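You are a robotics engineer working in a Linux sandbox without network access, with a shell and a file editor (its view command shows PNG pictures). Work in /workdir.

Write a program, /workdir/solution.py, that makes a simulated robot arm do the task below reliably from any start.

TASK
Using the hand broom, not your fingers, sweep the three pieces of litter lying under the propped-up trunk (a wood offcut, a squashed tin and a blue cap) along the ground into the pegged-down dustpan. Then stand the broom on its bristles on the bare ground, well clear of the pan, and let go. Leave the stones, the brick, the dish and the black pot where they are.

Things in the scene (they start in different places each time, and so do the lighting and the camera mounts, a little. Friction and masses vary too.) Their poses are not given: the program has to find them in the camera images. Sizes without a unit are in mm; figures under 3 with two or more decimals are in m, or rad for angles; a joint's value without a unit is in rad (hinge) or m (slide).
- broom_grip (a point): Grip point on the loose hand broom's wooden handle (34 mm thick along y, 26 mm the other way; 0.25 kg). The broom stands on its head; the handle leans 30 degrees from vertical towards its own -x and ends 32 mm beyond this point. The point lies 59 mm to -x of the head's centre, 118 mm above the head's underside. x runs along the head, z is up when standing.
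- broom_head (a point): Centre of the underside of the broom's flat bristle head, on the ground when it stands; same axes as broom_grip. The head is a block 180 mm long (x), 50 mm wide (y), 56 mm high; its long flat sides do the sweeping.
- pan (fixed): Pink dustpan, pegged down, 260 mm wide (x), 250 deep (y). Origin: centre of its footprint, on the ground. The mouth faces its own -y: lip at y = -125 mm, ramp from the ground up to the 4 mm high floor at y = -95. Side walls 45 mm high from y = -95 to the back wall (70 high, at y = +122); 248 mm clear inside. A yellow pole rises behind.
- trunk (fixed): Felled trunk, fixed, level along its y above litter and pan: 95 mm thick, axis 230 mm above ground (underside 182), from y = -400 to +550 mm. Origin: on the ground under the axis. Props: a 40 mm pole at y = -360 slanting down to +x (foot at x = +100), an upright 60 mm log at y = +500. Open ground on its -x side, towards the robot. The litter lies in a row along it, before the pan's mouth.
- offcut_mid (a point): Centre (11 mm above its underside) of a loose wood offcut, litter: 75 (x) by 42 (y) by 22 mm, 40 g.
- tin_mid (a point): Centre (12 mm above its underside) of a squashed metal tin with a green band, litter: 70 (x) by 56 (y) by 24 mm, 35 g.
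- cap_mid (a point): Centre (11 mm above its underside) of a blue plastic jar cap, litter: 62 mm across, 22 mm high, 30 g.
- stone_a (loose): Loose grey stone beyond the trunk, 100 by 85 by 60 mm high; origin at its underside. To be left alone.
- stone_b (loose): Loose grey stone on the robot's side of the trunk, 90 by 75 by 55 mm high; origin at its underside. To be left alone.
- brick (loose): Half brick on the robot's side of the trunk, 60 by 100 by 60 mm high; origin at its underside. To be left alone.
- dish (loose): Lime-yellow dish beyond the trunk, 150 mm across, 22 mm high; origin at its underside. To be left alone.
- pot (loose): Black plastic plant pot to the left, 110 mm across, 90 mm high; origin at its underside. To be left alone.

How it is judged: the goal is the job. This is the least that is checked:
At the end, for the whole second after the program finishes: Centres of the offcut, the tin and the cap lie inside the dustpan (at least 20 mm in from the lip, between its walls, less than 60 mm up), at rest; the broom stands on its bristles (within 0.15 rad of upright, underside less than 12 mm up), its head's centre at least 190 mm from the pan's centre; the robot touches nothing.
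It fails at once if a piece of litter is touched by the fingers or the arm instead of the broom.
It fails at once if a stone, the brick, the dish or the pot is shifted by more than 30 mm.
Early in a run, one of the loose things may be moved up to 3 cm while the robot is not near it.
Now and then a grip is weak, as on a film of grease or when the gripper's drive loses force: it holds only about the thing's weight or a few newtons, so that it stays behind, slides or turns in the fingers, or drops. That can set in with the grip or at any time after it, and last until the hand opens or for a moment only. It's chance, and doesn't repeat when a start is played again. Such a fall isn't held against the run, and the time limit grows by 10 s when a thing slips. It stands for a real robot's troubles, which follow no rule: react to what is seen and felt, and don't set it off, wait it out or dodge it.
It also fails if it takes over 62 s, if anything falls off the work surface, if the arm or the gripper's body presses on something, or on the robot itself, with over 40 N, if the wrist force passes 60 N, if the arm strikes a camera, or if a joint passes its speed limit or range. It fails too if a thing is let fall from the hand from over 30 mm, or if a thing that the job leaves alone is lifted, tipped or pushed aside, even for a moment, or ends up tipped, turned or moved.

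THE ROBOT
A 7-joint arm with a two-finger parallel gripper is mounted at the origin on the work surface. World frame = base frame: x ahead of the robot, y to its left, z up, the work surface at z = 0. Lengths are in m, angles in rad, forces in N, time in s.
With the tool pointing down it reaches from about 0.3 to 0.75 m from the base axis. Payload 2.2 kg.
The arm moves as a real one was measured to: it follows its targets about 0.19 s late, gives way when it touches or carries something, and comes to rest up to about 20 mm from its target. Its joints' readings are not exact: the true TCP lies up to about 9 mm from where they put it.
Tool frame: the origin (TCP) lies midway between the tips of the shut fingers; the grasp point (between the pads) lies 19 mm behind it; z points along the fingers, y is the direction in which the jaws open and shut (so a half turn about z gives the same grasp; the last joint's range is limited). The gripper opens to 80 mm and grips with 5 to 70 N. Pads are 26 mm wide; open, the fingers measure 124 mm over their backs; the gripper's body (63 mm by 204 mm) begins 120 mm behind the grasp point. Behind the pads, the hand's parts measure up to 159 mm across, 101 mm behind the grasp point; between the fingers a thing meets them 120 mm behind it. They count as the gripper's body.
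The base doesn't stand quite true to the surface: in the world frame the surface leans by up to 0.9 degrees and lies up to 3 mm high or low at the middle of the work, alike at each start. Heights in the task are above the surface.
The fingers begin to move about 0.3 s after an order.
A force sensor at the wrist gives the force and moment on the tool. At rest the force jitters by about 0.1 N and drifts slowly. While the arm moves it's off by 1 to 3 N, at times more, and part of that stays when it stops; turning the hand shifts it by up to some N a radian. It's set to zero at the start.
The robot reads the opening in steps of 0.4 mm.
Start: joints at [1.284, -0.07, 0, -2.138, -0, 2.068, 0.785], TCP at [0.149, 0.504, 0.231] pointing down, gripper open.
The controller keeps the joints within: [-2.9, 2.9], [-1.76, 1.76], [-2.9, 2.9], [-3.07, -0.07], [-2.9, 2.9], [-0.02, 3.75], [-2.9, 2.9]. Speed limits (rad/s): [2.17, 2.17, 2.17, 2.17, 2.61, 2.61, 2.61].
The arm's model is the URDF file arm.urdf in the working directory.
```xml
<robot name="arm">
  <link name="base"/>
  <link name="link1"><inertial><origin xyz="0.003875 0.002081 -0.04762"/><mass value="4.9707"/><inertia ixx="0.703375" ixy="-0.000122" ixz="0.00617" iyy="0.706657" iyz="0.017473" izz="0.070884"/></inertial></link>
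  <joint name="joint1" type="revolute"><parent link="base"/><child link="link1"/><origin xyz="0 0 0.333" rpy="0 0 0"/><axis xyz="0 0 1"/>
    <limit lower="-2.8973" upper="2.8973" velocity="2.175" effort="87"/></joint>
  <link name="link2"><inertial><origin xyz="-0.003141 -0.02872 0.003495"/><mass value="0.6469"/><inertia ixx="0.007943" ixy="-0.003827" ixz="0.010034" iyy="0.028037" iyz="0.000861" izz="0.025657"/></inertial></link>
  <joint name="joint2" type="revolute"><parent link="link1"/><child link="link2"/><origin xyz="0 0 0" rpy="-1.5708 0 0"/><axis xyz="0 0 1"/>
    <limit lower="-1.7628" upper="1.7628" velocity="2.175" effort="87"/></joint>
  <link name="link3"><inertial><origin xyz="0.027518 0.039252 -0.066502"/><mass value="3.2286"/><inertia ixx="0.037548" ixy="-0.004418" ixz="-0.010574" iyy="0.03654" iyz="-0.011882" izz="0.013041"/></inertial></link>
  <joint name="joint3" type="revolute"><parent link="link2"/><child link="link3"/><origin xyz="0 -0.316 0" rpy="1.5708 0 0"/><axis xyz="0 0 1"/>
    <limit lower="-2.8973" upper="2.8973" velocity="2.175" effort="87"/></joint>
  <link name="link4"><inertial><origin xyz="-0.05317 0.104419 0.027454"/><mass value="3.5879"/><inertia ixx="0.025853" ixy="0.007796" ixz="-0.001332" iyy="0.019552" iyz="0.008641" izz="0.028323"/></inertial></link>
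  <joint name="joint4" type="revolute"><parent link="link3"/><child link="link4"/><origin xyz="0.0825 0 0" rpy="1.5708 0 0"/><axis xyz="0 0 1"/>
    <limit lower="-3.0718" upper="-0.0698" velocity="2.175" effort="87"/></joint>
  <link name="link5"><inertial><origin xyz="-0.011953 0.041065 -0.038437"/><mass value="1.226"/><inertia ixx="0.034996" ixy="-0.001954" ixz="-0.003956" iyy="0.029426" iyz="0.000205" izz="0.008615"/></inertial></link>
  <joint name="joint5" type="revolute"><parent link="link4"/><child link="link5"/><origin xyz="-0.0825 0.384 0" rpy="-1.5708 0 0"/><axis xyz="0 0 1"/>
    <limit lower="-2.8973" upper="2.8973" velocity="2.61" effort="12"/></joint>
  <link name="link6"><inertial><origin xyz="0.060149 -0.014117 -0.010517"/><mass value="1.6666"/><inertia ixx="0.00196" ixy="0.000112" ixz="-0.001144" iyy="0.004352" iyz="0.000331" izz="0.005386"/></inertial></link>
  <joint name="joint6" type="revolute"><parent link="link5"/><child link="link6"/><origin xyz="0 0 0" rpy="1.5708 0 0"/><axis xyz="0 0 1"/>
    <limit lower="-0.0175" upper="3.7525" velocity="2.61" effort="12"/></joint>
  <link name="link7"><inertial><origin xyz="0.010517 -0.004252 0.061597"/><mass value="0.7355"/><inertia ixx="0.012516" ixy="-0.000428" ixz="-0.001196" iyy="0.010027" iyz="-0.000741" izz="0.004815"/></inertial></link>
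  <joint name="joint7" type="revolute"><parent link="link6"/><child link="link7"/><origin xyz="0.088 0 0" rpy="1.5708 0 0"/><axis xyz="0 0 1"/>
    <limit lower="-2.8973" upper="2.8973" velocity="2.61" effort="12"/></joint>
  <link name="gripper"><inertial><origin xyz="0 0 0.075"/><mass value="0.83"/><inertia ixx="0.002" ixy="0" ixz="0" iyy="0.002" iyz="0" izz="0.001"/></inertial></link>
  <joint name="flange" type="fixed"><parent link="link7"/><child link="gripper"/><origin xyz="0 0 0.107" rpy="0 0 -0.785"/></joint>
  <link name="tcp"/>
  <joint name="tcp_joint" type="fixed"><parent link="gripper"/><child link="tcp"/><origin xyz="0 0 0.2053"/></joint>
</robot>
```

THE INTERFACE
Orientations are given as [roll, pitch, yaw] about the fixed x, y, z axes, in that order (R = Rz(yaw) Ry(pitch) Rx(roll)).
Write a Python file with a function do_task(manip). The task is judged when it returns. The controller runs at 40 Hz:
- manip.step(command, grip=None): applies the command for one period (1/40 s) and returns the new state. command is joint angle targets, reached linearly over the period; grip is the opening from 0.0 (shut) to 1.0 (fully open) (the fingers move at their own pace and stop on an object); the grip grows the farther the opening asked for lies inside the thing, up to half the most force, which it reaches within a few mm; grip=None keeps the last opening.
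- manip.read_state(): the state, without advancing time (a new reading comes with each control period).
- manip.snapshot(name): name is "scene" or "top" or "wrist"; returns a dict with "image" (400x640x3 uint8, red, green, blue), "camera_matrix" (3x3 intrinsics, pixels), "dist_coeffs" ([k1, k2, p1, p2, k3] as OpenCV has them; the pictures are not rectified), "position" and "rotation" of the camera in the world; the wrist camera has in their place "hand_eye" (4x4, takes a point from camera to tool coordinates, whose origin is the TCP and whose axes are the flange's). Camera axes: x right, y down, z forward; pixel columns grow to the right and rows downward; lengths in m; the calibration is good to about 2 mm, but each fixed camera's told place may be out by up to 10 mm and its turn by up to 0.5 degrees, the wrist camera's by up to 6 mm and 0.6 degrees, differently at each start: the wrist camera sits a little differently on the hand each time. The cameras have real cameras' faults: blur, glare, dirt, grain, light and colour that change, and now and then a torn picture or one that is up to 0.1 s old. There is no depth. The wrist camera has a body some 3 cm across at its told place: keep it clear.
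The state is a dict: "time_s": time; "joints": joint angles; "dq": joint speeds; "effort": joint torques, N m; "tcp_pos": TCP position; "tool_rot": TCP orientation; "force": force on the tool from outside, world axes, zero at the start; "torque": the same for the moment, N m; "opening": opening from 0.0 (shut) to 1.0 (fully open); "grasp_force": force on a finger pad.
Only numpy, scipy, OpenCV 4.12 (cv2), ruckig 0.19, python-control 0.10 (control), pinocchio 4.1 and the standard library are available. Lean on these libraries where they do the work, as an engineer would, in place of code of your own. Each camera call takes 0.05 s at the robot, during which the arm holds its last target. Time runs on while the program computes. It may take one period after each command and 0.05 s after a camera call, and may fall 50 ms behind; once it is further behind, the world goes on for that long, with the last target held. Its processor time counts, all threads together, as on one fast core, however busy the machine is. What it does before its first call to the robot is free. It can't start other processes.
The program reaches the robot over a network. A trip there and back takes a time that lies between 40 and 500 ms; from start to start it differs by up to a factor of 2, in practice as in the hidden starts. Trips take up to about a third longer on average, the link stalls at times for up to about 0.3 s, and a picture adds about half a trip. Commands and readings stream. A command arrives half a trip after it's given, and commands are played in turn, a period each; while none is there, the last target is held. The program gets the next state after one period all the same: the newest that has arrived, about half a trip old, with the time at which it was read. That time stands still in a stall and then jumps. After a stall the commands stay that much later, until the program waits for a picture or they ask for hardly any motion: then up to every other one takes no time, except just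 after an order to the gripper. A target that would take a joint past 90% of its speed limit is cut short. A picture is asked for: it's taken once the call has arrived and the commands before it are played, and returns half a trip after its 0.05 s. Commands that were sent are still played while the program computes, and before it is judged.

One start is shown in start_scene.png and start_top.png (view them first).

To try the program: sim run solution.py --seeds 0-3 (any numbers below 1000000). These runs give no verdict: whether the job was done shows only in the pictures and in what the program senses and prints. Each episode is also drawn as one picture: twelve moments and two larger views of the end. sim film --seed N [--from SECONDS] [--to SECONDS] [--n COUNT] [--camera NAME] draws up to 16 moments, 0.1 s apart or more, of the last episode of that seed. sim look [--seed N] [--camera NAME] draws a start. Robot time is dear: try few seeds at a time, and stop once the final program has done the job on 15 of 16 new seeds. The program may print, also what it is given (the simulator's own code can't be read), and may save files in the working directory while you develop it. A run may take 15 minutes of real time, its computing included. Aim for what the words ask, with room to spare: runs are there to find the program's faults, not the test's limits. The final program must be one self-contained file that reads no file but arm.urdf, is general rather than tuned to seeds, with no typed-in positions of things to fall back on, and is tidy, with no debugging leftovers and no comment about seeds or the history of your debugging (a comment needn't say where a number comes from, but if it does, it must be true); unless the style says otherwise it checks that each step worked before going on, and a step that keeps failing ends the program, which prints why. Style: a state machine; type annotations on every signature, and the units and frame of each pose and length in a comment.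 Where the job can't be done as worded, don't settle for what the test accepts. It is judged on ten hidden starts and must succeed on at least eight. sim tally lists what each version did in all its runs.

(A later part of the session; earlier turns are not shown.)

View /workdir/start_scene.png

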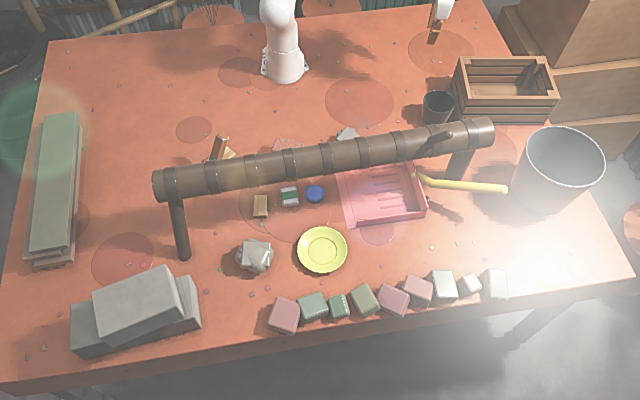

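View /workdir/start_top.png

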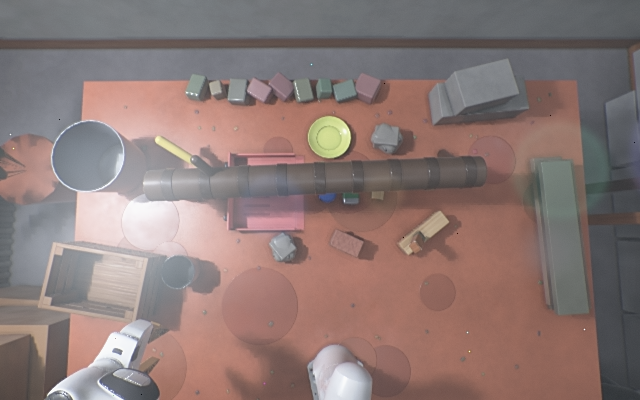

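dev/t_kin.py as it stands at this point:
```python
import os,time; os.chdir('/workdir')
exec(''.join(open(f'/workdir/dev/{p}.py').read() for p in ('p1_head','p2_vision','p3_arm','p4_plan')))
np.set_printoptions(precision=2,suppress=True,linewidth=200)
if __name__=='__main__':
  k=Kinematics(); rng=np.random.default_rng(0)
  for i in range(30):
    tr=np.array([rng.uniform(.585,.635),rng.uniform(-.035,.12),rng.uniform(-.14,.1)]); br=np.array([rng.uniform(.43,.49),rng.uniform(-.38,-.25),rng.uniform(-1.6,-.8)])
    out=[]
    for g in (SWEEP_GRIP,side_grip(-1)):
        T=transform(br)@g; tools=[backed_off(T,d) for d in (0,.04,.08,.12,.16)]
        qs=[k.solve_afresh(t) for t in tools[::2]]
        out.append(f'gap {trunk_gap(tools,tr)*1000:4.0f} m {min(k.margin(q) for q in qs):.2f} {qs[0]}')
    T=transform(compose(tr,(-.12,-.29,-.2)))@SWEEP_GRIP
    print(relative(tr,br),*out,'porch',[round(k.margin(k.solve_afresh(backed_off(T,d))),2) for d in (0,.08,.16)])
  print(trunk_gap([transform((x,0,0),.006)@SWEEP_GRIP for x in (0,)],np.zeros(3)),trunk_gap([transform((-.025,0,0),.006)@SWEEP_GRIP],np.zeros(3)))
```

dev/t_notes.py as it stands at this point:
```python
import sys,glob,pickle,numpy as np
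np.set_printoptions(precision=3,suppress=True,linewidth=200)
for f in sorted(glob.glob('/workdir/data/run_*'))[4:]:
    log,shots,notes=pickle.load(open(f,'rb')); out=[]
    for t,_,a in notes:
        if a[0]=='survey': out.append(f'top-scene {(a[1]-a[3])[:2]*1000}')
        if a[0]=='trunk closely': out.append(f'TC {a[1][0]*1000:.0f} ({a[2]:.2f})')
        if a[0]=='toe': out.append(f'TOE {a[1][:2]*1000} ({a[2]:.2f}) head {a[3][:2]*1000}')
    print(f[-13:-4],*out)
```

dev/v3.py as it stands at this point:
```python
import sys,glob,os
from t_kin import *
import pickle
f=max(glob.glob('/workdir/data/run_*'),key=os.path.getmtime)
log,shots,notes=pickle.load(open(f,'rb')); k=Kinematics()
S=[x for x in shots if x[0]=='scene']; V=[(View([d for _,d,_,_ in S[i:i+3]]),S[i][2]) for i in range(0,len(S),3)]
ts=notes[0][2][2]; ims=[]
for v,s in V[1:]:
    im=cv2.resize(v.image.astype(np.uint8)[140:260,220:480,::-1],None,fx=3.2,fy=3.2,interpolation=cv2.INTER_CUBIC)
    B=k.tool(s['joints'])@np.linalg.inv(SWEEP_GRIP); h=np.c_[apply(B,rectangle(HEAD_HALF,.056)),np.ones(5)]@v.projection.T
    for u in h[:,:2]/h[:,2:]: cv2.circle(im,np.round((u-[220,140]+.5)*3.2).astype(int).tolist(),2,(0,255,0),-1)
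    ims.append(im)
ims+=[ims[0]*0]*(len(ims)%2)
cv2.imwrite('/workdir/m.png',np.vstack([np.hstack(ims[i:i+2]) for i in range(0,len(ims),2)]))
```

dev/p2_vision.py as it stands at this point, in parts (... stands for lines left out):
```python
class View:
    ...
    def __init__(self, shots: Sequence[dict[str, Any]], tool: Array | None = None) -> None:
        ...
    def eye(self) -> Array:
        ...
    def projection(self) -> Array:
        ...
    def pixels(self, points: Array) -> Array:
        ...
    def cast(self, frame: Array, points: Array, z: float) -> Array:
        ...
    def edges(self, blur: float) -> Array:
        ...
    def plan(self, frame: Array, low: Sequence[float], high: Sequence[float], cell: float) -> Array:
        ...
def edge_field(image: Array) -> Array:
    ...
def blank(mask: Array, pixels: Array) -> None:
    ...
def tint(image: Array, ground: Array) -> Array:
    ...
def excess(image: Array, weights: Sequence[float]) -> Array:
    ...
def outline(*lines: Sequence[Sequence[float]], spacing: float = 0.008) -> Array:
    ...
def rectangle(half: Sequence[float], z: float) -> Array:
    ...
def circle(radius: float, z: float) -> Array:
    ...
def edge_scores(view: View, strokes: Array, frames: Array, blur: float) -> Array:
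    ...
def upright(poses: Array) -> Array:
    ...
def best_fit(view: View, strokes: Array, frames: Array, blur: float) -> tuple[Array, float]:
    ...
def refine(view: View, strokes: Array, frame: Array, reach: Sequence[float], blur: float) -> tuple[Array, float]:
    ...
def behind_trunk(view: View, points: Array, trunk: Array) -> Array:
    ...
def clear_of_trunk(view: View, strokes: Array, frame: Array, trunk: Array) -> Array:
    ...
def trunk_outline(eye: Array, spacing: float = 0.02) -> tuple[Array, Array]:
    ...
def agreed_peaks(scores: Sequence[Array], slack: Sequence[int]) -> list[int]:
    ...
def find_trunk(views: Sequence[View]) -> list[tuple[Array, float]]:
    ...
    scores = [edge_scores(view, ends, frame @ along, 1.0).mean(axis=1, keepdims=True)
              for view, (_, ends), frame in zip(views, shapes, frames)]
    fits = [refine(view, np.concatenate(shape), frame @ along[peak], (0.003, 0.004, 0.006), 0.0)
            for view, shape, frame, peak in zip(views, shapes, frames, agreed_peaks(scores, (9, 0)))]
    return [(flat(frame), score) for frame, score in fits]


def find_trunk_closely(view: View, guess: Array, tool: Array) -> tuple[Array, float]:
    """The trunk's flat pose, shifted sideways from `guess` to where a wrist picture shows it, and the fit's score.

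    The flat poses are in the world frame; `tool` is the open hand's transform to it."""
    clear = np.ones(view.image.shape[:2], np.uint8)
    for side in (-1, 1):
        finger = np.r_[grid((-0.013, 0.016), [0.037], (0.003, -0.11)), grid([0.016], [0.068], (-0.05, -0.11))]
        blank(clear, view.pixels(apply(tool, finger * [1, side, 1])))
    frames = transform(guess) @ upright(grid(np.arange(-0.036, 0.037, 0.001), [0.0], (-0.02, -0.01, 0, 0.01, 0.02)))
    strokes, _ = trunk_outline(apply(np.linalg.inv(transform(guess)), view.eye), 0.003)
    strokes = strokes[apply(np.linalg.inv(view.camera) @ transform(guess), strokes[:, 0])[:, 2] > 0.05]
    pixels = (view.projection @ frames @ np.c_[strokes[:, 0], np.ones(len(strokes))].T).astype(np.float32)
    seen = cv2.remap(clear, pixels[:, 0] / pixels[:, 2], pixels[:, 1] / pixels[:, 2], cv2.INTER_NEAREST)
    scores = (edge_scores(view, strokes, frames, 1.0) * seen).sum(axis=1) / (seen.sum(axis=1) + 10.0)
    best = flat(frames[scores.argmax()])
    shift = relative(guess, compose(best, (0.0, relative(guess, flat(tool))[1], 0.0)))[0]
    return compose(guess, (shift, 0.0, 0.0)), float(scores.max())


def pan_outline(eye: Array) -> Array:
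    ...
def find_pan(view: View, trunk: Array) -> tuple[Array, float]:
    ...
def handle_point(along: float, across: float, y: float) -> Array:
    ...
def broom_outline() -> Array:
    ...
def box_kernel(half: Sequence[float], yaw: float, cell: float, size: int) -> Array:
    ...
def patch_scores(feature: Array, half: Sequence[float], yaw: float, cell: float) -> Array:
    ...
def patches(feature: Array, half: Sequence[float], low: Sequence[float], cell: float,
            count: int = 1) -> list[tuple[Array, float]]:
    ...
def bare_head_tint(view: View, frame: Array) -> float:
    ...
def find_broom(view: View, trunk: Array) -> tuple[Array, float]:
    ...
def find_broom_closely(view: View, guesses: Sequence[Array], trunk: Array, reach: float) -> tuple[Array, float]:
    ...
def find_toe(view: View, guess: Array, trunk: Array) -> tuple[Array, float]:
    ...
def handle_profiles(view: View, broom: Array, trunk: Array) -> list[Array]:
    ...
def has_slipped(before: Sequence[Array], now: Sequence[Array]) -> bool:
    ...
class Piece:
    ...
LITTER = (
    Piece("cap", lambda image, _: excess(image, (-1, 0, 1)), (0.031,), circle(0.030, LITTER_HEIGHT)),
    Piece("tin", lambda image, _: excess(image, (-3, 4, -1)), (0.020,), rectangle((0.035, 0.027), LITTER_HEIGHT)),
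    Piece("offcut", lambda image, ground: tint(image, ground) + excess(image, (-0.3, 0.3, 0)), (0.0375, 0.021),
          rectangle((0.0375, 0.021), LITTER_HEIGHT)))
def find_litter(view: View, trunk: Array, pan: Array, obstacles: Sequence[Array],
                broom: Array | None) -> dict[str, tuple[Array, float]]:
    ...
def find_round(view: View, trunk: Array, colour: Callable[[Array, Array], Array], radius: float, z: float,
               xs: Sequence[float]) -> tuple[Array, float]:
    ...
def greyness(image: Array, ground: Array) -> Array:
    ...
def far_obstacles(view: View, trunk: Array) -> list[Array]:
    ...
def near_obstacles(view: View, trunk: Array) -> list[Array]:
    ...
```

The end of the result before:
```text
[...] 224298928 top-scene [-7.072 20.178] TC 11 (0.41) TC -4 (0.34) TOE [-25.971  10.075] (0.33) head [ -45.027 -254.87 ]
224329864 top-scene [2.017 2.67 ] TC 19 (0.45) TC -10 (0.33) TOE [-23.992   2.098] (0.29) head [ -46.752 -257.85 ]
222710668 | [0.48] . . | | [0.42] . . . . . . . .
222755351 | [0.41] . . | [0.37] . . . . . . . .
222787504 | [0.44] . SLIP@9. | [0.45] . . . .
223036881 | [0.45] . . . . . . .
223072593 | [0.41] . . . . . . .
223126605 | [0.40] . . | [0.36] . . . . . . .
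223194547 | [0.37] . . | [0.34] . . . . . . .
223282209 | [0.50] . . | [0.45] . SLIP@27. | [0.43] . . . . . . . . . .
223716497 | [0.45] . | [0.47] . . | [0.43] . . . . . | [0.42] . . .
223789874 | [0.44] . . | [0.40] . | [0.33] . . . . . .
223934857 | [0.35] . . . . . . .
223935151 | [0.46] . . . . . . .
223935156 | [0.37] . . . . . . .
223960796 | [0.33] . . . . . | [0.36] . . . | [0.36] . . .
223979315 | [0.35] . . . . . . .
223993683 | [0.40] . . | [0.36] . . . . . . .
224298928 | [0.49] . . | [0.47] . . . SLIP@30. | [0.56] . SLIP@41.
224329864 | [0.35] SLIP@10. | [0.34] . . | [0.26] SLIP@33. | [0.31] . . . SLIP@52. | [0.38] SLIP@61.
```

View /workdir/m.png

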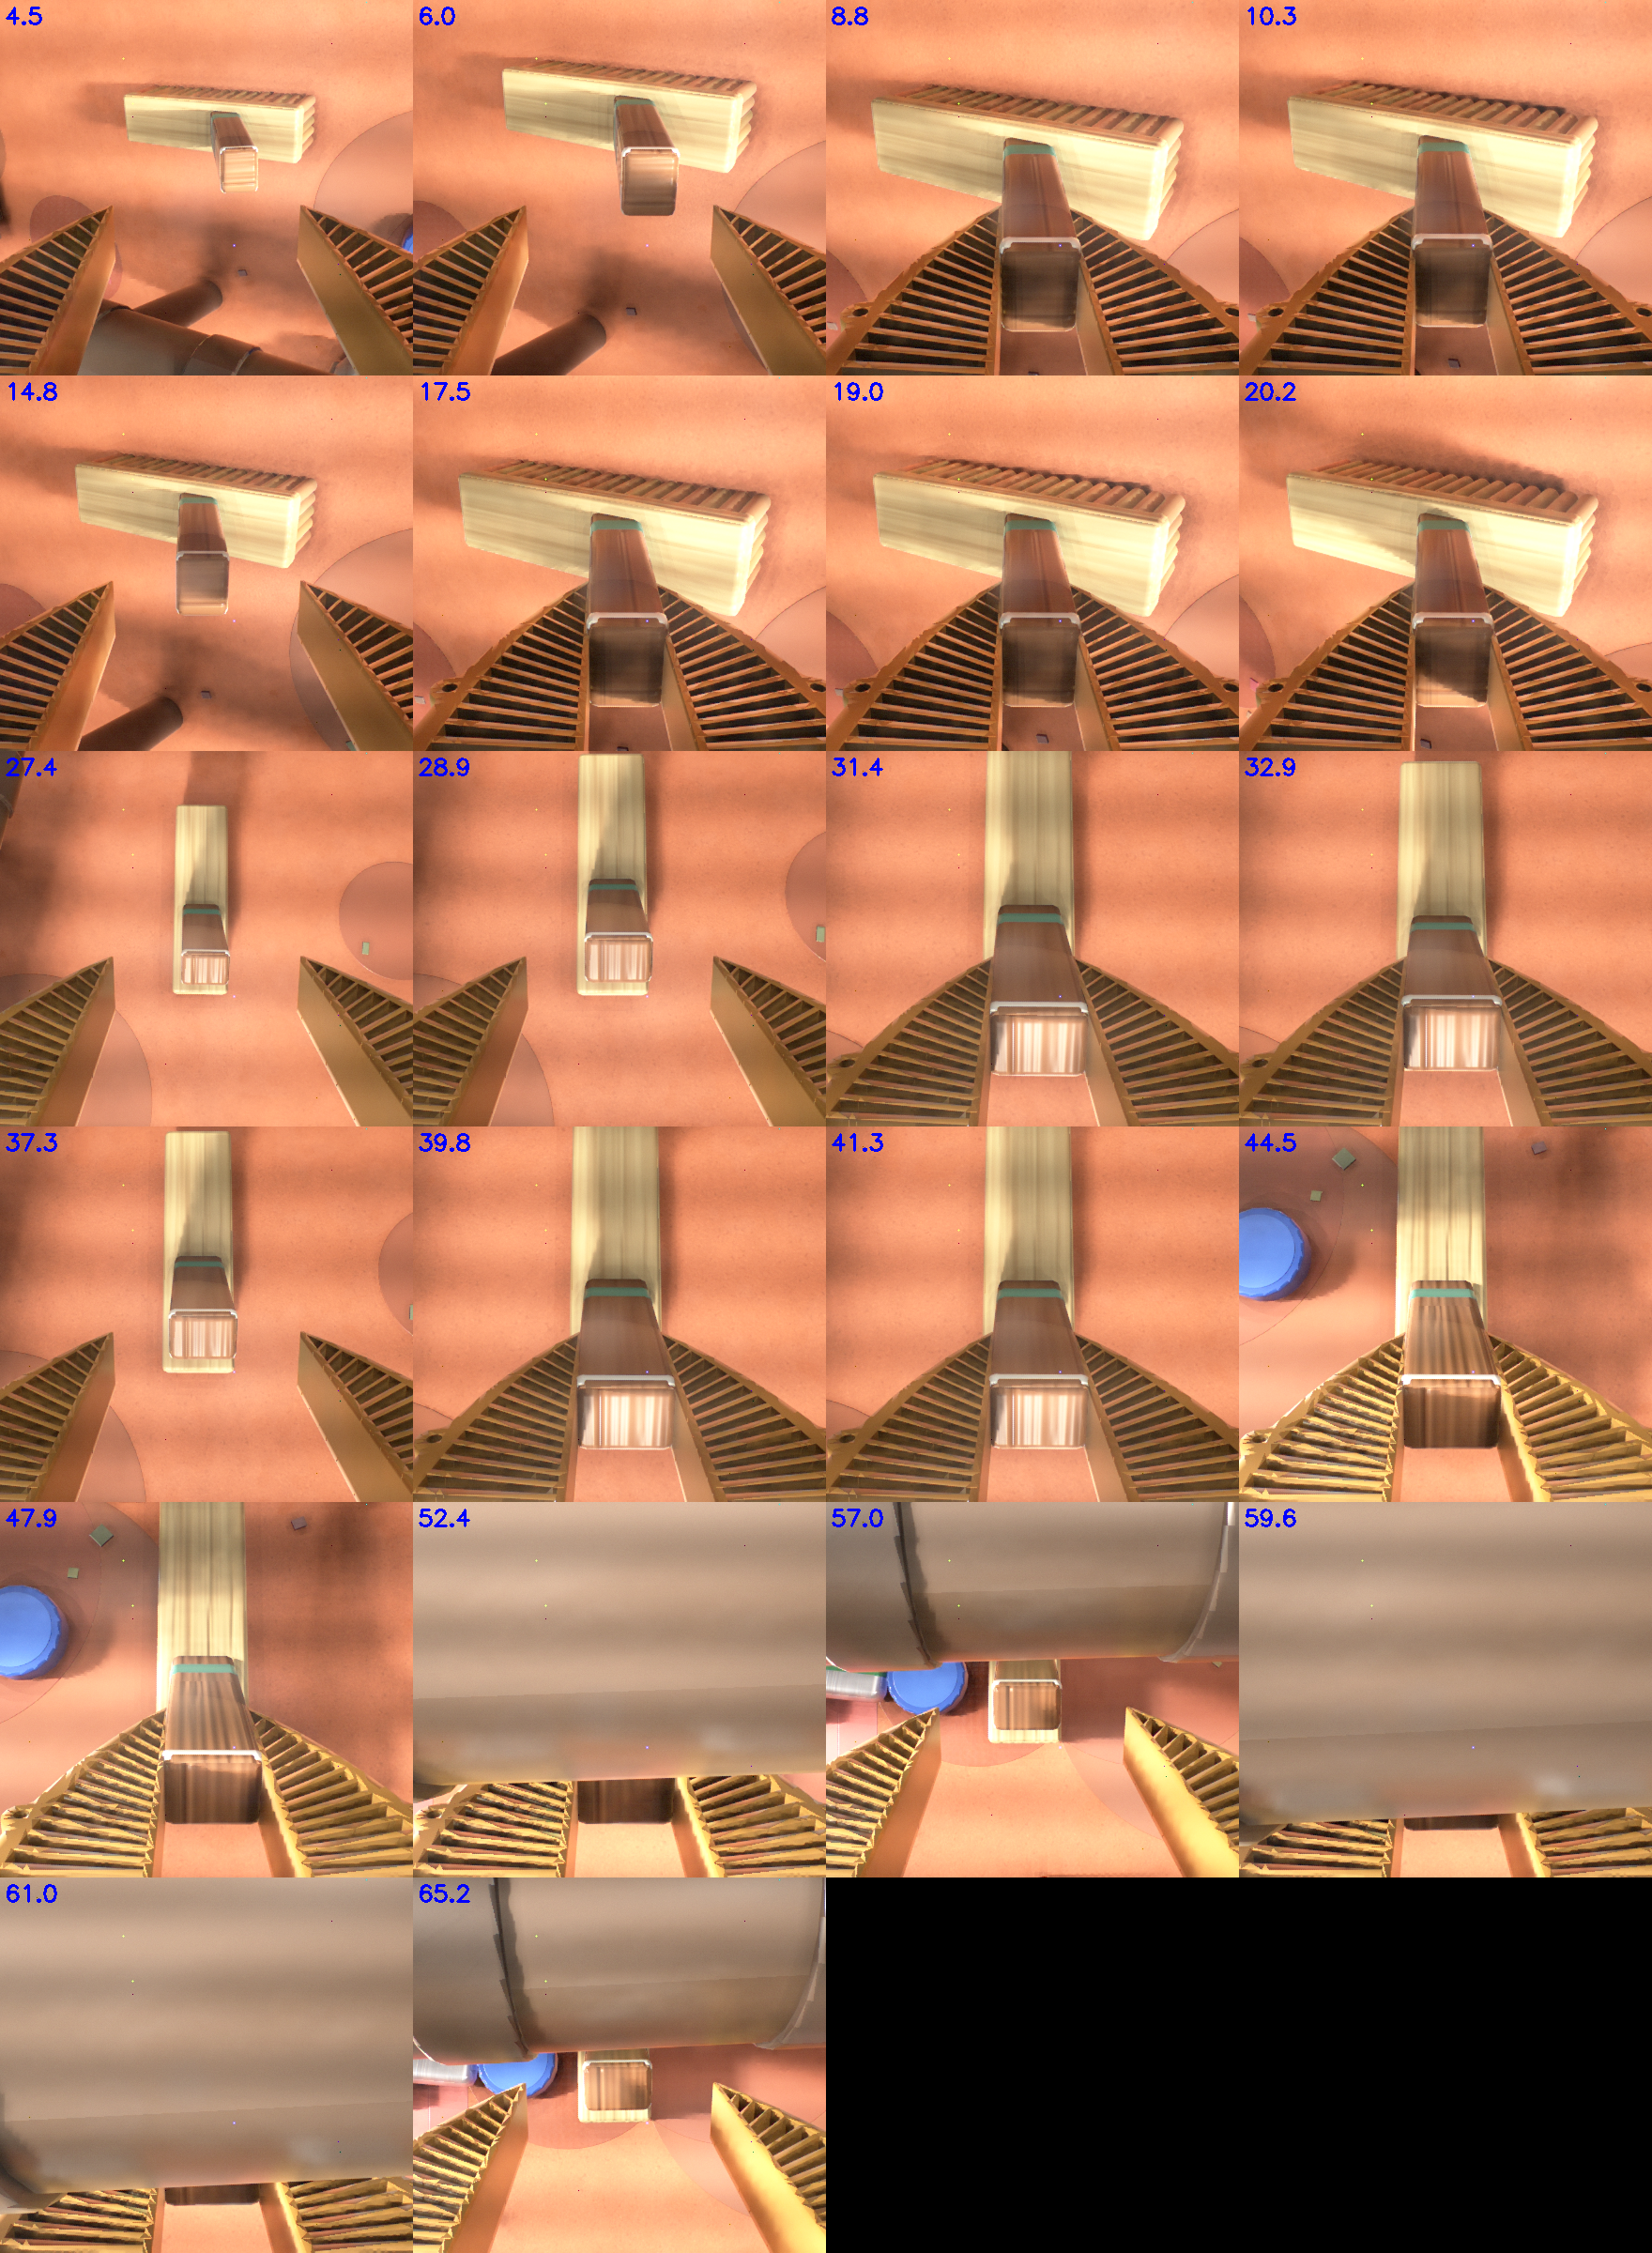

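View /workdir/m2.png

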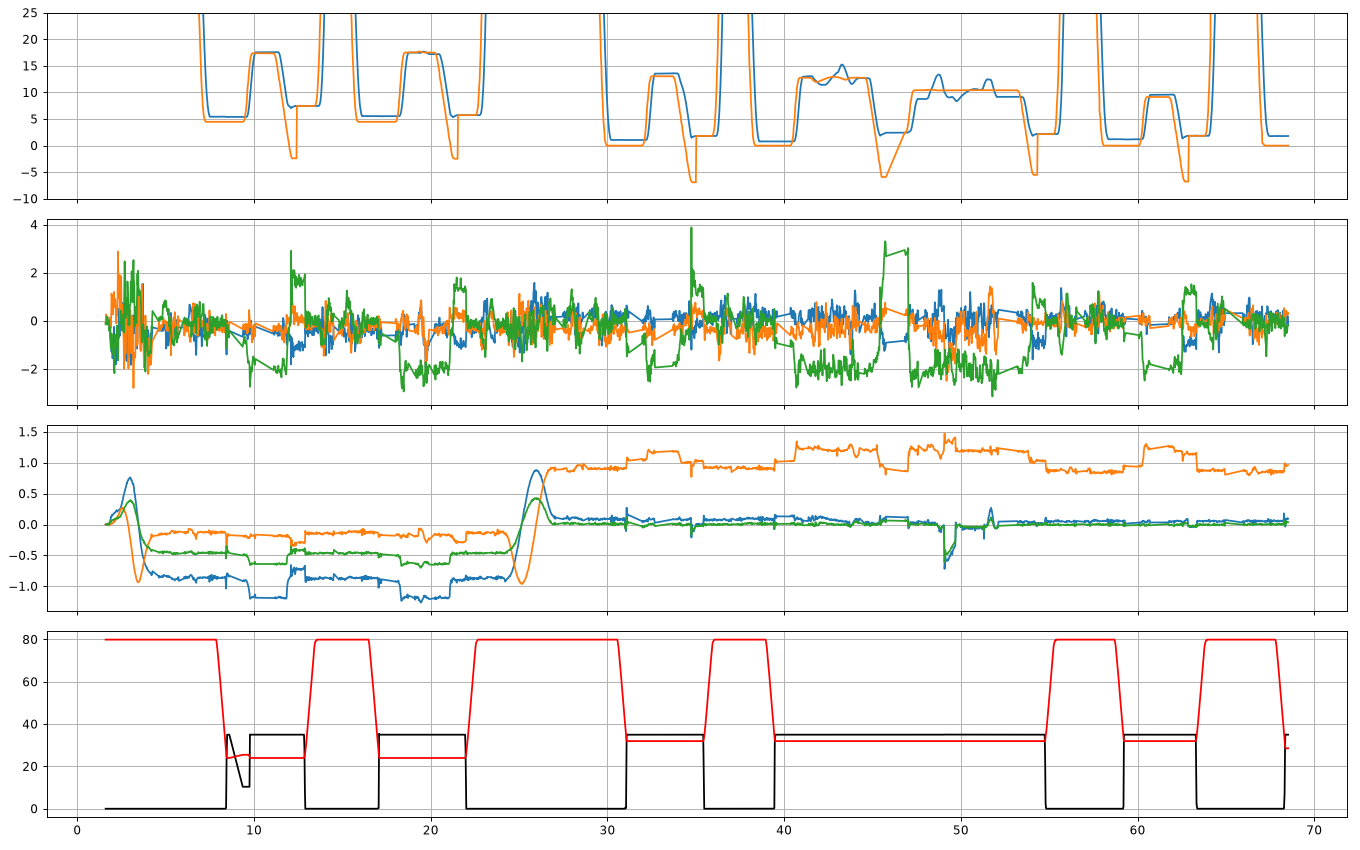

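```bash
cd /workdir/dev; cat > t_toe.py <<'E'
import sys,glob,pickle
from t_kin import *
def cases():
  for f in sorted(glob.glob('/workdir/data/run_*'))[4:]:
    log,shots,notes=pickle.load(open(f,'rb'))
    for t,si,a in notes:
        if a[0]=='survey': sc=a[3]; tp=a[1]
        if a[0]=='toe':
            yield f[-13:-4],View([s[1] for s in shots[si-3:si]]),sc,a[3],a[1],a[2],(log,shots,notes,si,tp)
if __name__=='__main__':
  W=[]
  for name,v,tr,head,d,score,_ in cases():
    g=compose(tr,head); toe,score=find_toe(v,g,tr)
    c=v.pixels(apply(transform(g),np.array([[.05,0,.02]])))[0].astype(int); S=5; R=40
    im=cv2.resize(np.clip(v.image[c[1]-R:c[1]+R,c[0]-R:c[0]+R,::-1],0,255).astype(np.uint8),None,fx=S,fy=S,interpolation=cv2.INTER_CUBIC)
    for p,col in ((g,(255,0,0)),(toe,(0,255,0))):
        for pts in (rectangle(HEAD_HALF,HEAD_HEIGHT)[[0,3,2,1,0]],np.array([[.09,-.025,0],[.09,.025,0]])):
            for q in (v.pixels(apply(transform(p),pts))-c+R+.5)*S: cv2.circle(im,tuple(q.astype(int)),2,col,-1)
    cv2.putText(im,f'{name} {(relative(tr,toe)-head)*1000} {score:.2f}',(3,15),0,.5,(255,255,255),1); W.append(im)
  W+=[W[0]*0]*(-len(W)%5)
  cv2.imwrite('/workdir/m.png',np.vstack([np.hstack(W[i:i+5]) for i in range(0,len(W),5)]))
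E
python3 t_toe.py; cd ..; sim tally | tail -2
```

View /workdir/m.png

```text
version 11, solution.py as it stands: 4 runs, on seeds 200-203; peak wrist force 5 N, highest fall 0 mm, largest shift of a thing to be left alone 51 mm
version 12, dev/try.py: 2 runs, on seeds 202-203; peak wrist force 5 N, highest fall 0 mm, largest shift of a thing to be left alone 51 mm
```

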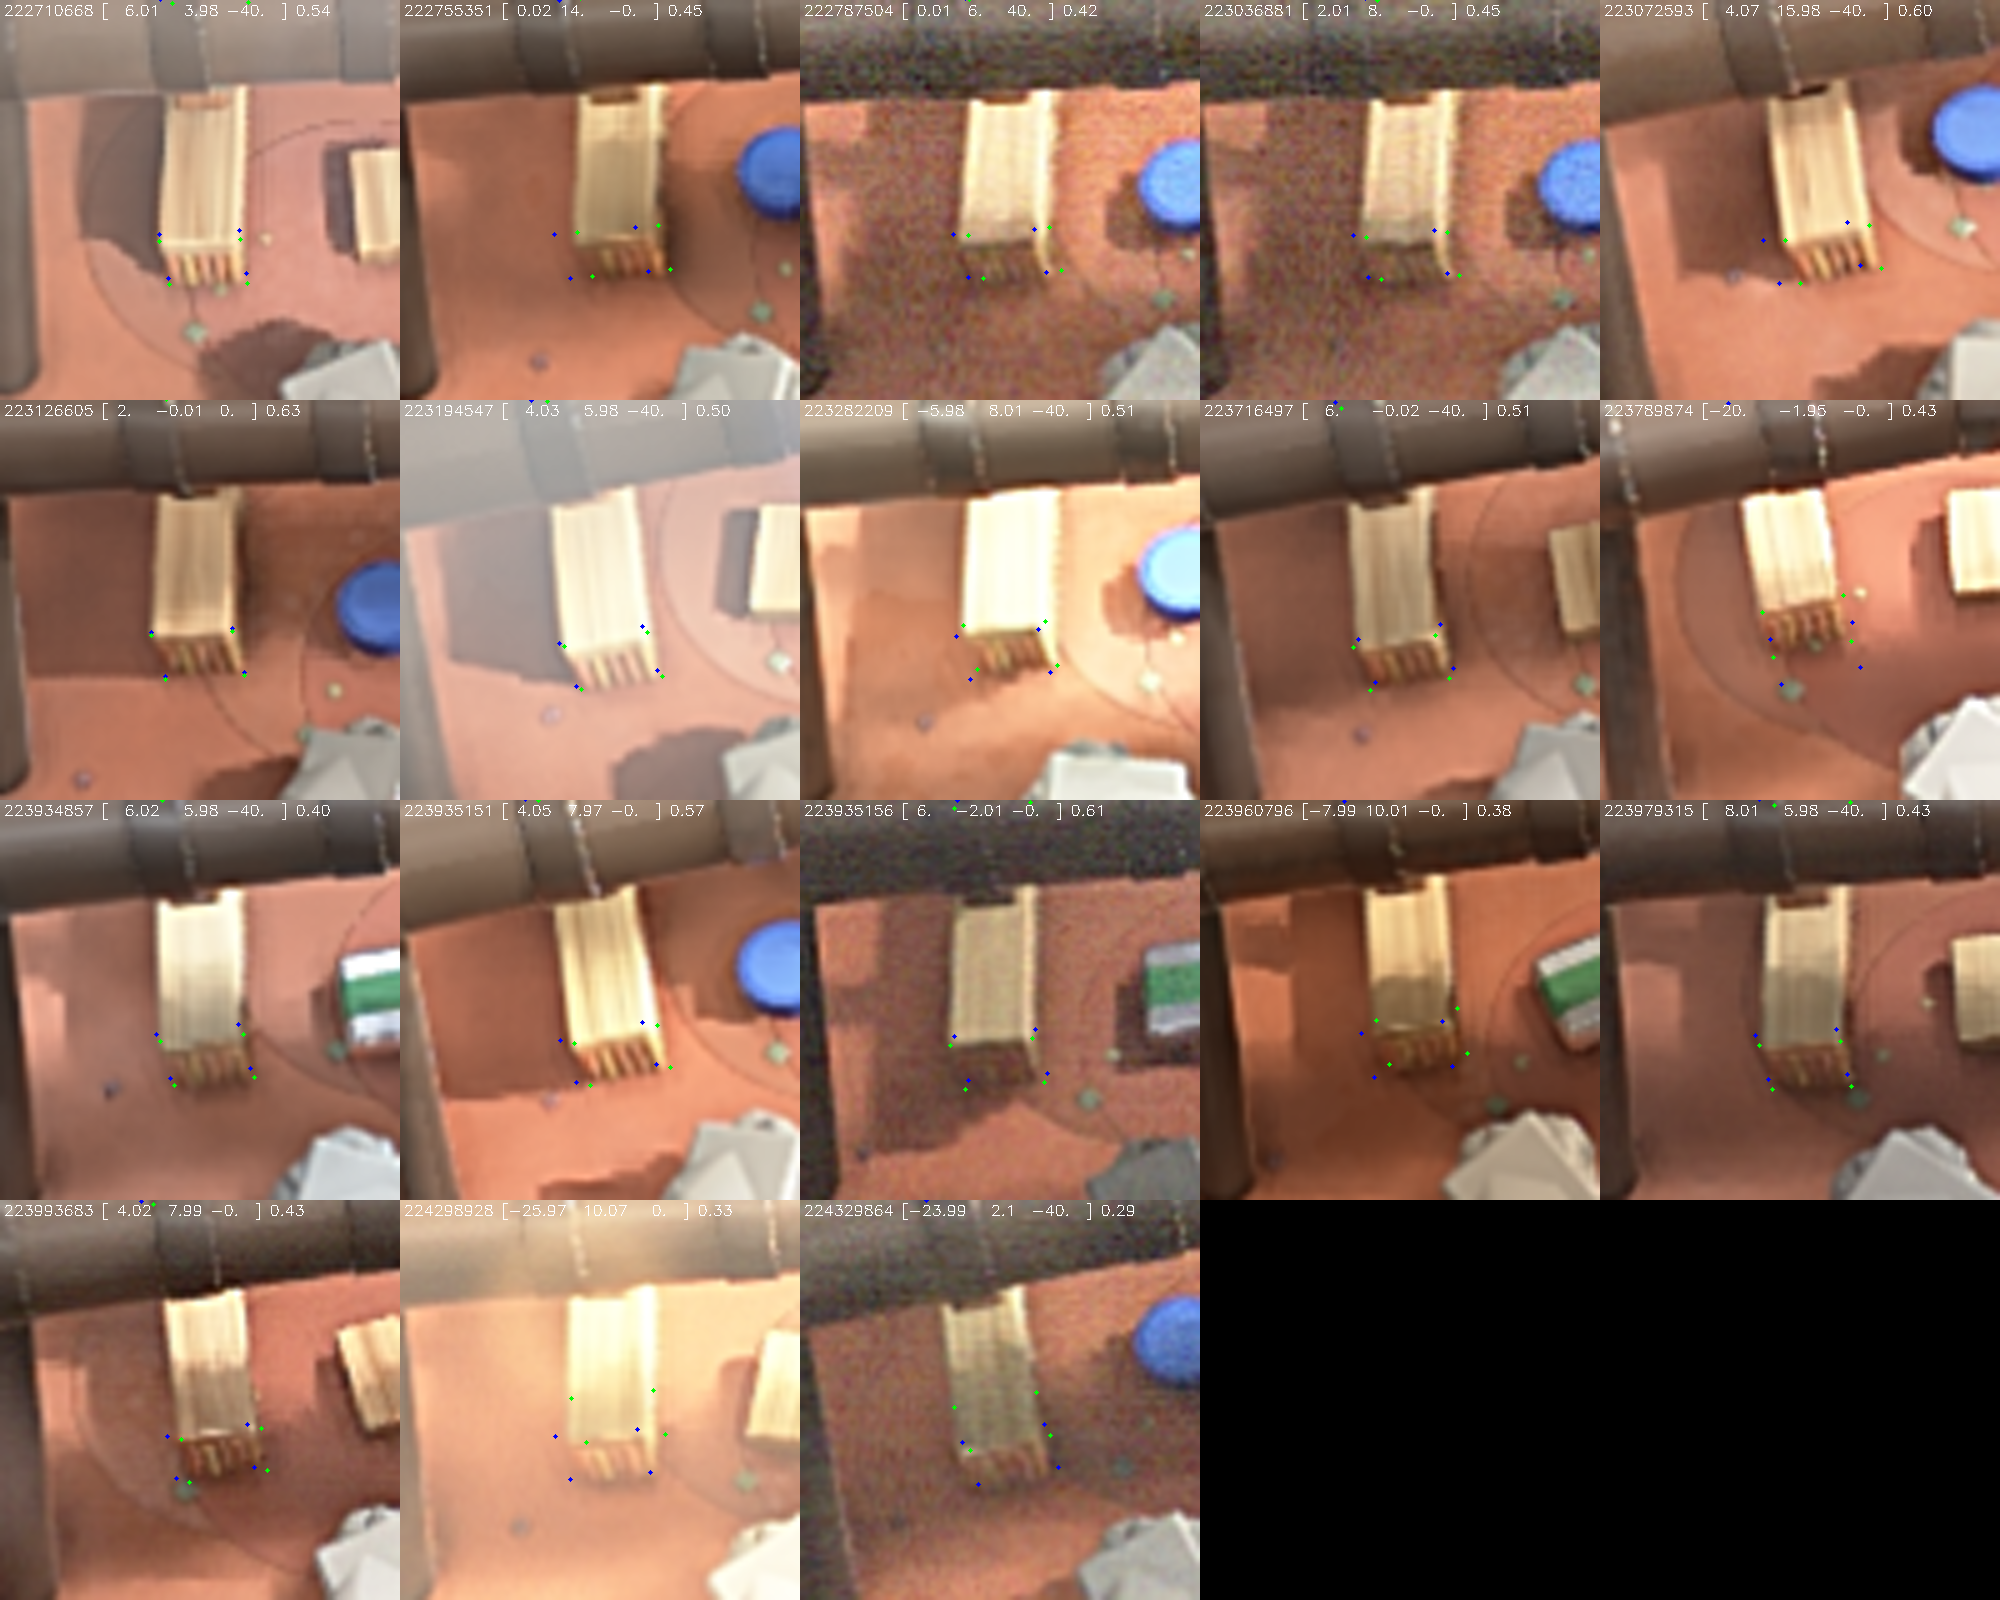

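```bash
cd /workdir/dev; grep -n "def find_trunk_closely" -A 22 p2_vision.py; cat > t_tc2.py <<'E'
import sys,glob,pickle
from t_kin import *
k=Kinematics(); GR=(SWEEP_GRIP,*FETCH_GRIPS)
def wrist_cases():
  for f in sorted(glob.glob('/workdir/data/run_*'))[4:]:
    log,shots,notes=pickle.load(open(f,'rb')); ni=0; last=None; gauged=False; state=None; sb=None
    for si,(n,d,s,li) in enumerate(shots):
        while ni<len(notes) and notes[ni][1]<=si:
            a=notes[ni][2]; ni+=1
            if a[0]=='survey': trunk=(a[1]+a[3])/2
            if a[0]=='trunk closely' and a[2]>.2: trunk=compose(trunk,a[1])
            if a[0]=='toe' and a[2]>.2: trunk=compose(trunk,(*-a[1][:2],0)); gauged=True
            if a[0]=='>': state=a[1]
        if n!='wrist' or li==last: continue
        last=li; tool=k.tool(s['joints'])
        nxt=notes[ni][2] if ni<len(notes) else None
        yield f[-13:-4],s,d,tool,trunk,gauged,state,nxt
if __name__=='__main__':
  cur=None
  for name,s,d,tool,trunk,gauged,state,nxt in wrist_cases():
    if not gauged: continue
    v=View([d],tool); head=relative(trunk,flat(tool@np.linalg.inv(SWEEP_GRIP)))
    t,score=find_trunk_closely(v,trunk,tool)
    if name!=cur: print(); print(name,end=' '); cur=name
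    print(f"[{state[:2]} x{head[0]*1000:.0f}: {relative(trunk,t)[0]*1000:.0f} {score:.2f}]",end=' ')
E
python3 t_tc2.py; python3 - <<'E'
import glob,pickle
for f in sorted(glob.glob('/workdir/data/run_*'))[4:]:
    log,shots,notes=pickle.load(open(f,'rb')); print(f[-13:-4],[(round(a[1],1),round(a[2])) for t,_,a in notes if a[0]=='shut'],[(list((a[2]*1000).round().astype(int)),round(a[3],2)) for t,_,a in notes if a[0]=='see broom'].__repr__().replace('np.int64',''))
E
```

```text
209:def find_trunk_closely(view: View, guess: Array, tool: Array) -> tuple[Array, float]:
210-    """The trunk's flat pose, shifted sideways from `guess` to where a wrist picture shows it, and the fit's score.
211-
212-    The flat poses are in the world frame; `tool` is the open hand's transform to it."""
213-    clear = np.ones(view.image.shape[:2], np.uint8)
214-    for side in (-1, 1):
215-        finger = np.r_[grid((-0.013, 0.016), [0.037], (0.003, -0.11)), grid([0.016], [0.068], (-0.05, -0.11))]
216-        blank(clear, view.pixels(apply(tool, finger * [1, side, 1])))
217-    frames = transform(guess) @ upright(grid(np.arange(-0.036, 0.037, 0.001), [0.0], (-0.02, -0.01, 0, 0.01, 0.02)))
218-    strokes, _ = trunk_outline(apply(np.linalg.inv(transform(guess)), view.eye), 0.003)
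219-    strokes = strokes[apply(np.linalg.inv(view.camera) @ transform(guess), strokes[:, 0])[:, 2] > 0.05]
220-    pixels = (view.projection @ frames @ np.c_[strokes[:, 0], np.ones(len(strokes))].T).astype(np.float32)
221-    seen = cv2.remap(clear, pixels[:, 0] / pixels[:, 2], pixels[:, 1] / pixels[:, 2], cv2.INTER_NEAREST)
222-    scores = (edge_scores(view, strokes, frames, 1.0) * seen).sum(axis=1) / (seen.sum(axis=1) + 10.0)
223-    best = flat(frames[scores.argmax()])
224-    shift = relative(guess, compose(best, (0.0, relative(guess, flat(tool))[1], 0.0)))[0]
225-    return compose(guess, (shift, 0.0, 0.0)), float(scores.max())
226-
227-
228-def pan_outline(eye: Array) -> Array:
229-    """Strokes of the pan's lip and walls, seen from `eye` (m, pan frame)."""
230-    wide, inner, back = PAN_HALF_OUTSIDE, PAN_HALF_INSIDE, PAN_BACK_Y + 0.003
231-    lines = [[(-wide, PAN_FLOOR_Y, 0), (-wide, PAN_LIP_Y, 0), (wide, PAN_LIP_Y, 0), (wide, PAN_FLOOR_Y, 0)],

222710668 [GA x-38: -41 0.08] [SW x-8: 0 0.24] [SW x-16: -1 0.21] [SW x-17: -2 0.33] [WI x-4: 0 0.25] [PA x-86: -40 0.01] [LO x-120: 6 0.35] 
222755351 [GA x-47: -14 0.04] [SW x2: -28 0.25] [SW x-4: -4 0.29] [SW x2: -27 0.26] [WI x-1: -4 0.34] [PA x-86: -39 0.05] [LO x-121: -1 0.51] 
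222787504 [GA x-47: -21 0.06] [SW x-3: -6 0.24] [LO x-44: -3 0.35] [GR x-33: -5 0.28] 
223036881 [GA x-45: -19 0.05] [SW x-5: -5 0.29] [SW x-20: -6 0.26] [WI x1: -4 0.22] [PA x-86: -37 0.04] [LO x-114: -37 0.12] 
223072593 [GA x-46: -3 0.00] [SW x2: -1 0.24] [SW x10: -3 0.32] [WI x-19: 0 0.27] [PA x-85: -37 0.01] [LO x-116: -28 0.02] 
223126605 [GA x-45: -16 0.10] [SW x-6: 2 0.28] [SW x-15: 1 0.33] [WI x4: 2 0.26] [PA x-85: -40 0.01] [LO x-114: -39 0.07] 
223194547 [GA x-47: -21 0.09] [SW x-4: -1 0.34] [SW x-4: -2 0.29] [WI x-3: -1 0.31] [PA x-85: -35 0.05] [LO x-116: -38 0.08] 
223282209 [GA x-53: -20 0.05] [SW x-5: 0 0.30] [SW x-23: 2 0.25] [WI x-4: -0 0.27] [SW x-49: -11 0.05] [SW x-23: 1 0.27] [WI x-4: -1 0.31] [PA x-86: -33 0.06] [LO x-116: -30 0.10] 
223716497 [GA x-45: -14 0.09] [SW x-4: 5 0.33] [SW x-9: 4 0.30] [GR x-28: 6 0.32] [GR x-8: 5 0.30] [GR x-9: 5 0.28] [WI x-6: 2 0.25] [PA x-85: -41 0.04] [LO x-115: -29 0.06] 
223789874 [GA x-68: -36 0.10] [SW x-17: -22 0.24] [SW x-19: -24 0.27] [WI x-16: -19 0.25] [LO x-101: -15 0.27] 
223934857 [GA x-45: -30 0.04] [SW x-1: -1 0.23] [SW x5: 0 0.22] [WI x2: 0 0.21] [PA x-86: -39 0.03] [LO x-117: -39 0.07] 
223935151 [GA x-46: -19 0.05] [SW x-4: 3 0.32] [SW x-3: 2 0.27] [WI x-7: 2 0.26] [PA x-86: -35 0.01] [LO x-115: -39 0.05] 
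223935156 [GA x-40: -38 0.09] [SW x2: 0 0.30] [SW x12: -5 0.25] [WI x6: 2 0.23] [PA x-86: -41 0.02] [LO x-115: -39 0.03] 
223960796 [GA x-54: -25 0.04] [SW x-6: -7 0.33] [SW x12: -16 0.25] [GR x-20: -5 0.33] [GR x13: -8 0.22] [GR x14: -8 0.27] [SW x8: -9 0.22] [WI x-7: -8 0.33] [GR x-40: -6 0.29] [GR x-6: -8 0.27] [GR x-6: -8 0.43] [WI x-6: -8 0.34] [PA x-86: -40 0.01] [LO x-115: -38 0.06] 
223979315 [GA x-40: -41 0.16] [SW x-8: 0 0.23] [SW x5: -11 0.25] [WI x-5: 1 0.26] [PA x-86: -39 0.01] [LO x-115: -38 0.05] 
223993683 [GA x-44: -24 0.05] [SW x-10: 5 0.27] [SW x-3: 2 0.26] [WI x-8: 7 0.29] [PA x-86: -39 0.07] [LO x-115: -37 0.13] 
224298928 [GA x-72: -31 0.00] [SW x-2: -33 0.27] [GR x-31: -26 0.50] [GR x-27: -30 0.29] [GR x-28: -28 0.33] [SW x-5: -30 0.21] [GR x-36: -26 0.44] [LO x-43: -24 0.29] 
224329864 [GA x-72: -37 0.05] [SW x-12: -33 0.29] [GR x-43: -29 0.40] [GR x-7: -35 0.26] [GR x-6: -34 0.28] [GR x-38: -30 0.37] 222710668 [(24.4, 35), (32.4, 26), (32.0, 35)] [([(-7), (-4), (59)], 0.52), ([(0), (0), (0)], 0.52), ([(-1), (-2), (0)], 0.66), ([(0), (1), (2)], 0.55), ([(-1), (2), (-3)], 0.64), ([(-1), (2), (9)], 0.53), ([(-2), (-1), (-14)], 0.68)]
222755351 [(24.0, 35), (32.0, 35)] [([(25), (3), (22)], 0.62), ([(-1), (0), (-2)], 0.71), ([(-9), (-2), (-4)], 0.81), ([(0), (2), (2)], 0.8), ([(-3), (-3), (-7)], 0.77)]
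222787504 [(32.0, 35), (32.0, 35)] [([(16), (-10), (46)], 0.77), ([(2), (-14), (0)], 0.62), ([(-3), (1), (1)], 0.76), ([(0), (1), (12)], 0.69), ([(-1), (-3), (-5)], 0.64), ([(6), (1), (3152)], 0.84)]
223036881 [(32.0, 35)] [([(16), (-10), (47)], 0.77), ([(2), (-15), (-4)], 0.64), ([(-3), (0), (9)], 0.64)]
223072593 [(32.0, 35)] [([(25), (-7), (33)], 0.68), ([(-1), (2), (7)], 0.66), ([(-2), (-1), (4)], 0.55)]
223126605 [(24.4, 35), (32.4, 35)] [([(10), (15), (21)], 0.59), ([(0), (2), (-1)], 0.44), ([(-4), (-1), (2)], 0.79), ([(1), (3), (1)], 0.76), ([(-3), (-3), (20)], 0.69)]
223194547 [(24.4, 35), (32.0, 35)] [([(35), (-17), (6)], 0.67), ([(2), (-5), (7)], 0.37), ([(1), (-5), (-9)], 0.37), ([(2), (-6), (9)], 0.45), ([(0), (2), (2)], 0.39), ([(-1), (1), (-15)], 0.39), ([(0), (1), (-11)], 0.44), ([(1), (1), (12)], 0.39), ([(0), (1), (14)], 0.4), ([(-3), (2), (-16)], 0.7), ([(1), (2), (8)], 0.64), ([(-2), (0), (-7)], 0.48)]
223282209 [(24.4, 35), (32.4, 35), (32.4, 35)] [([(9), (-41), (39)], 0.67), ([(8), (2), (0)], 0.44), ([(-7), (-7), (3)], 0.71), ([(1), (3), (1)], 0.67), ([(-3), (-6), (2)], 0.61), ([(-2), (-2), (-2)], 0.6)]
223716497 [(24.4, 35), (24.4, 35), (32.0, 35), (32.0, 35)] [([(28), (-10), (52)], 0.69), ([(1), (0), (-18)], 0.5), ([(-1), (-1), (-14)], 0.46), ([(-2), (-2), (-2)], 0.74), ([(1), (2), (7)], 0.69), ([(-7), (-2), (36)], 0.56), ([(-1), (0), (-7)], 0.56)]
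223789874 [(24.4, 35), (32.0, 35), (31.6, 35)] [([(19), (-1), (24)], 0.55), ([(5), (1), (8)], 0.75), ([(-5), (2), (-10)], 0.7), ([(1), (2), (0)], 0.66), ([(13), (-11), (-71)], 0.49), ([(-22), (5), (100)], 0.5)]
223934857 [(32.0, 35)] [([(-19), (-5), (39)], 0.7), ([(0), (2), (3)], 0.72), ([(-2), (1), (0)], 0.59)]
223935151 [(32.0, 35)] [([(-8), (-24), (28)], 0.71), ([(0), (1), (4)], 0.79), ([(-3), (-3), (-4)], 0.66)]
223935156 [(32.0, 35)] [([(11), (-1), (19)], 0.74), ([(10), (22), (2)], 0.8), ([(-2), (0), (0)], 0.64)]
223960796 [(32.0, 35), (32.4, 35), (32.0, 35)] [([(-13), (-19), (14)], 0.62), ([(0), (2), (3)], 0.72), ([(-2), (-12), (2)], 0.48), ([(-2), (2), (-34)], 0.57), ([(-1), (0), (25)], 0.56)]
223979315 [(32.0, 35)] [([(11), (-11), (38)], 0.71), ([(-21), (-12), (3)], 0.65), ([(-3), (1), (10)], 0.57)]
223993683 [(24.4, 35), (32.0, 35)] [([(29), (3), (38)], 0.52), ([(-1), (1), (-3)], 0.53), ([(-6), (-6), (3)], 0.76), ([(0), (2), (3)], 0.79), ([(-3), (-4), (18)], 0.67)]
224298928 [(24.4, 35), (32.0, 35), (30.1, 35)] [([(32), (-14), (19)], 0.56), ([(-3), (2), (8)], 0.44), ([(-2), (-5), (0)], 0.79), ([(0), (2), (0)], 0.72), ([(-30), (0), (2)], 0.31), ([(29), (8), (-56)], 0.25), ([(28), (9), (-54)], 0.25), ([(27), (-31), (-20)], 0.28)]
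224329864 [(24.0, 35), (24.0, 35), (32.0, 35), (32.0, 35), (32.0, 35), (28.5, 35)] [([(11), (-7), (50)], 0.63), ([(-17), (15), (2)], 0.71), ([(-1), (-2), (2)], 0.7), ([(-6), (1), (-11)], 0.84), ([(1), (2), (3)], 0.81), ([(1), (1), (-3)], 0.81), ([(0), (0), (-21)], 0.37), ([(-25), (0), (18)], 0.27), ([(-25), (0), (17)], 0.29)]
```

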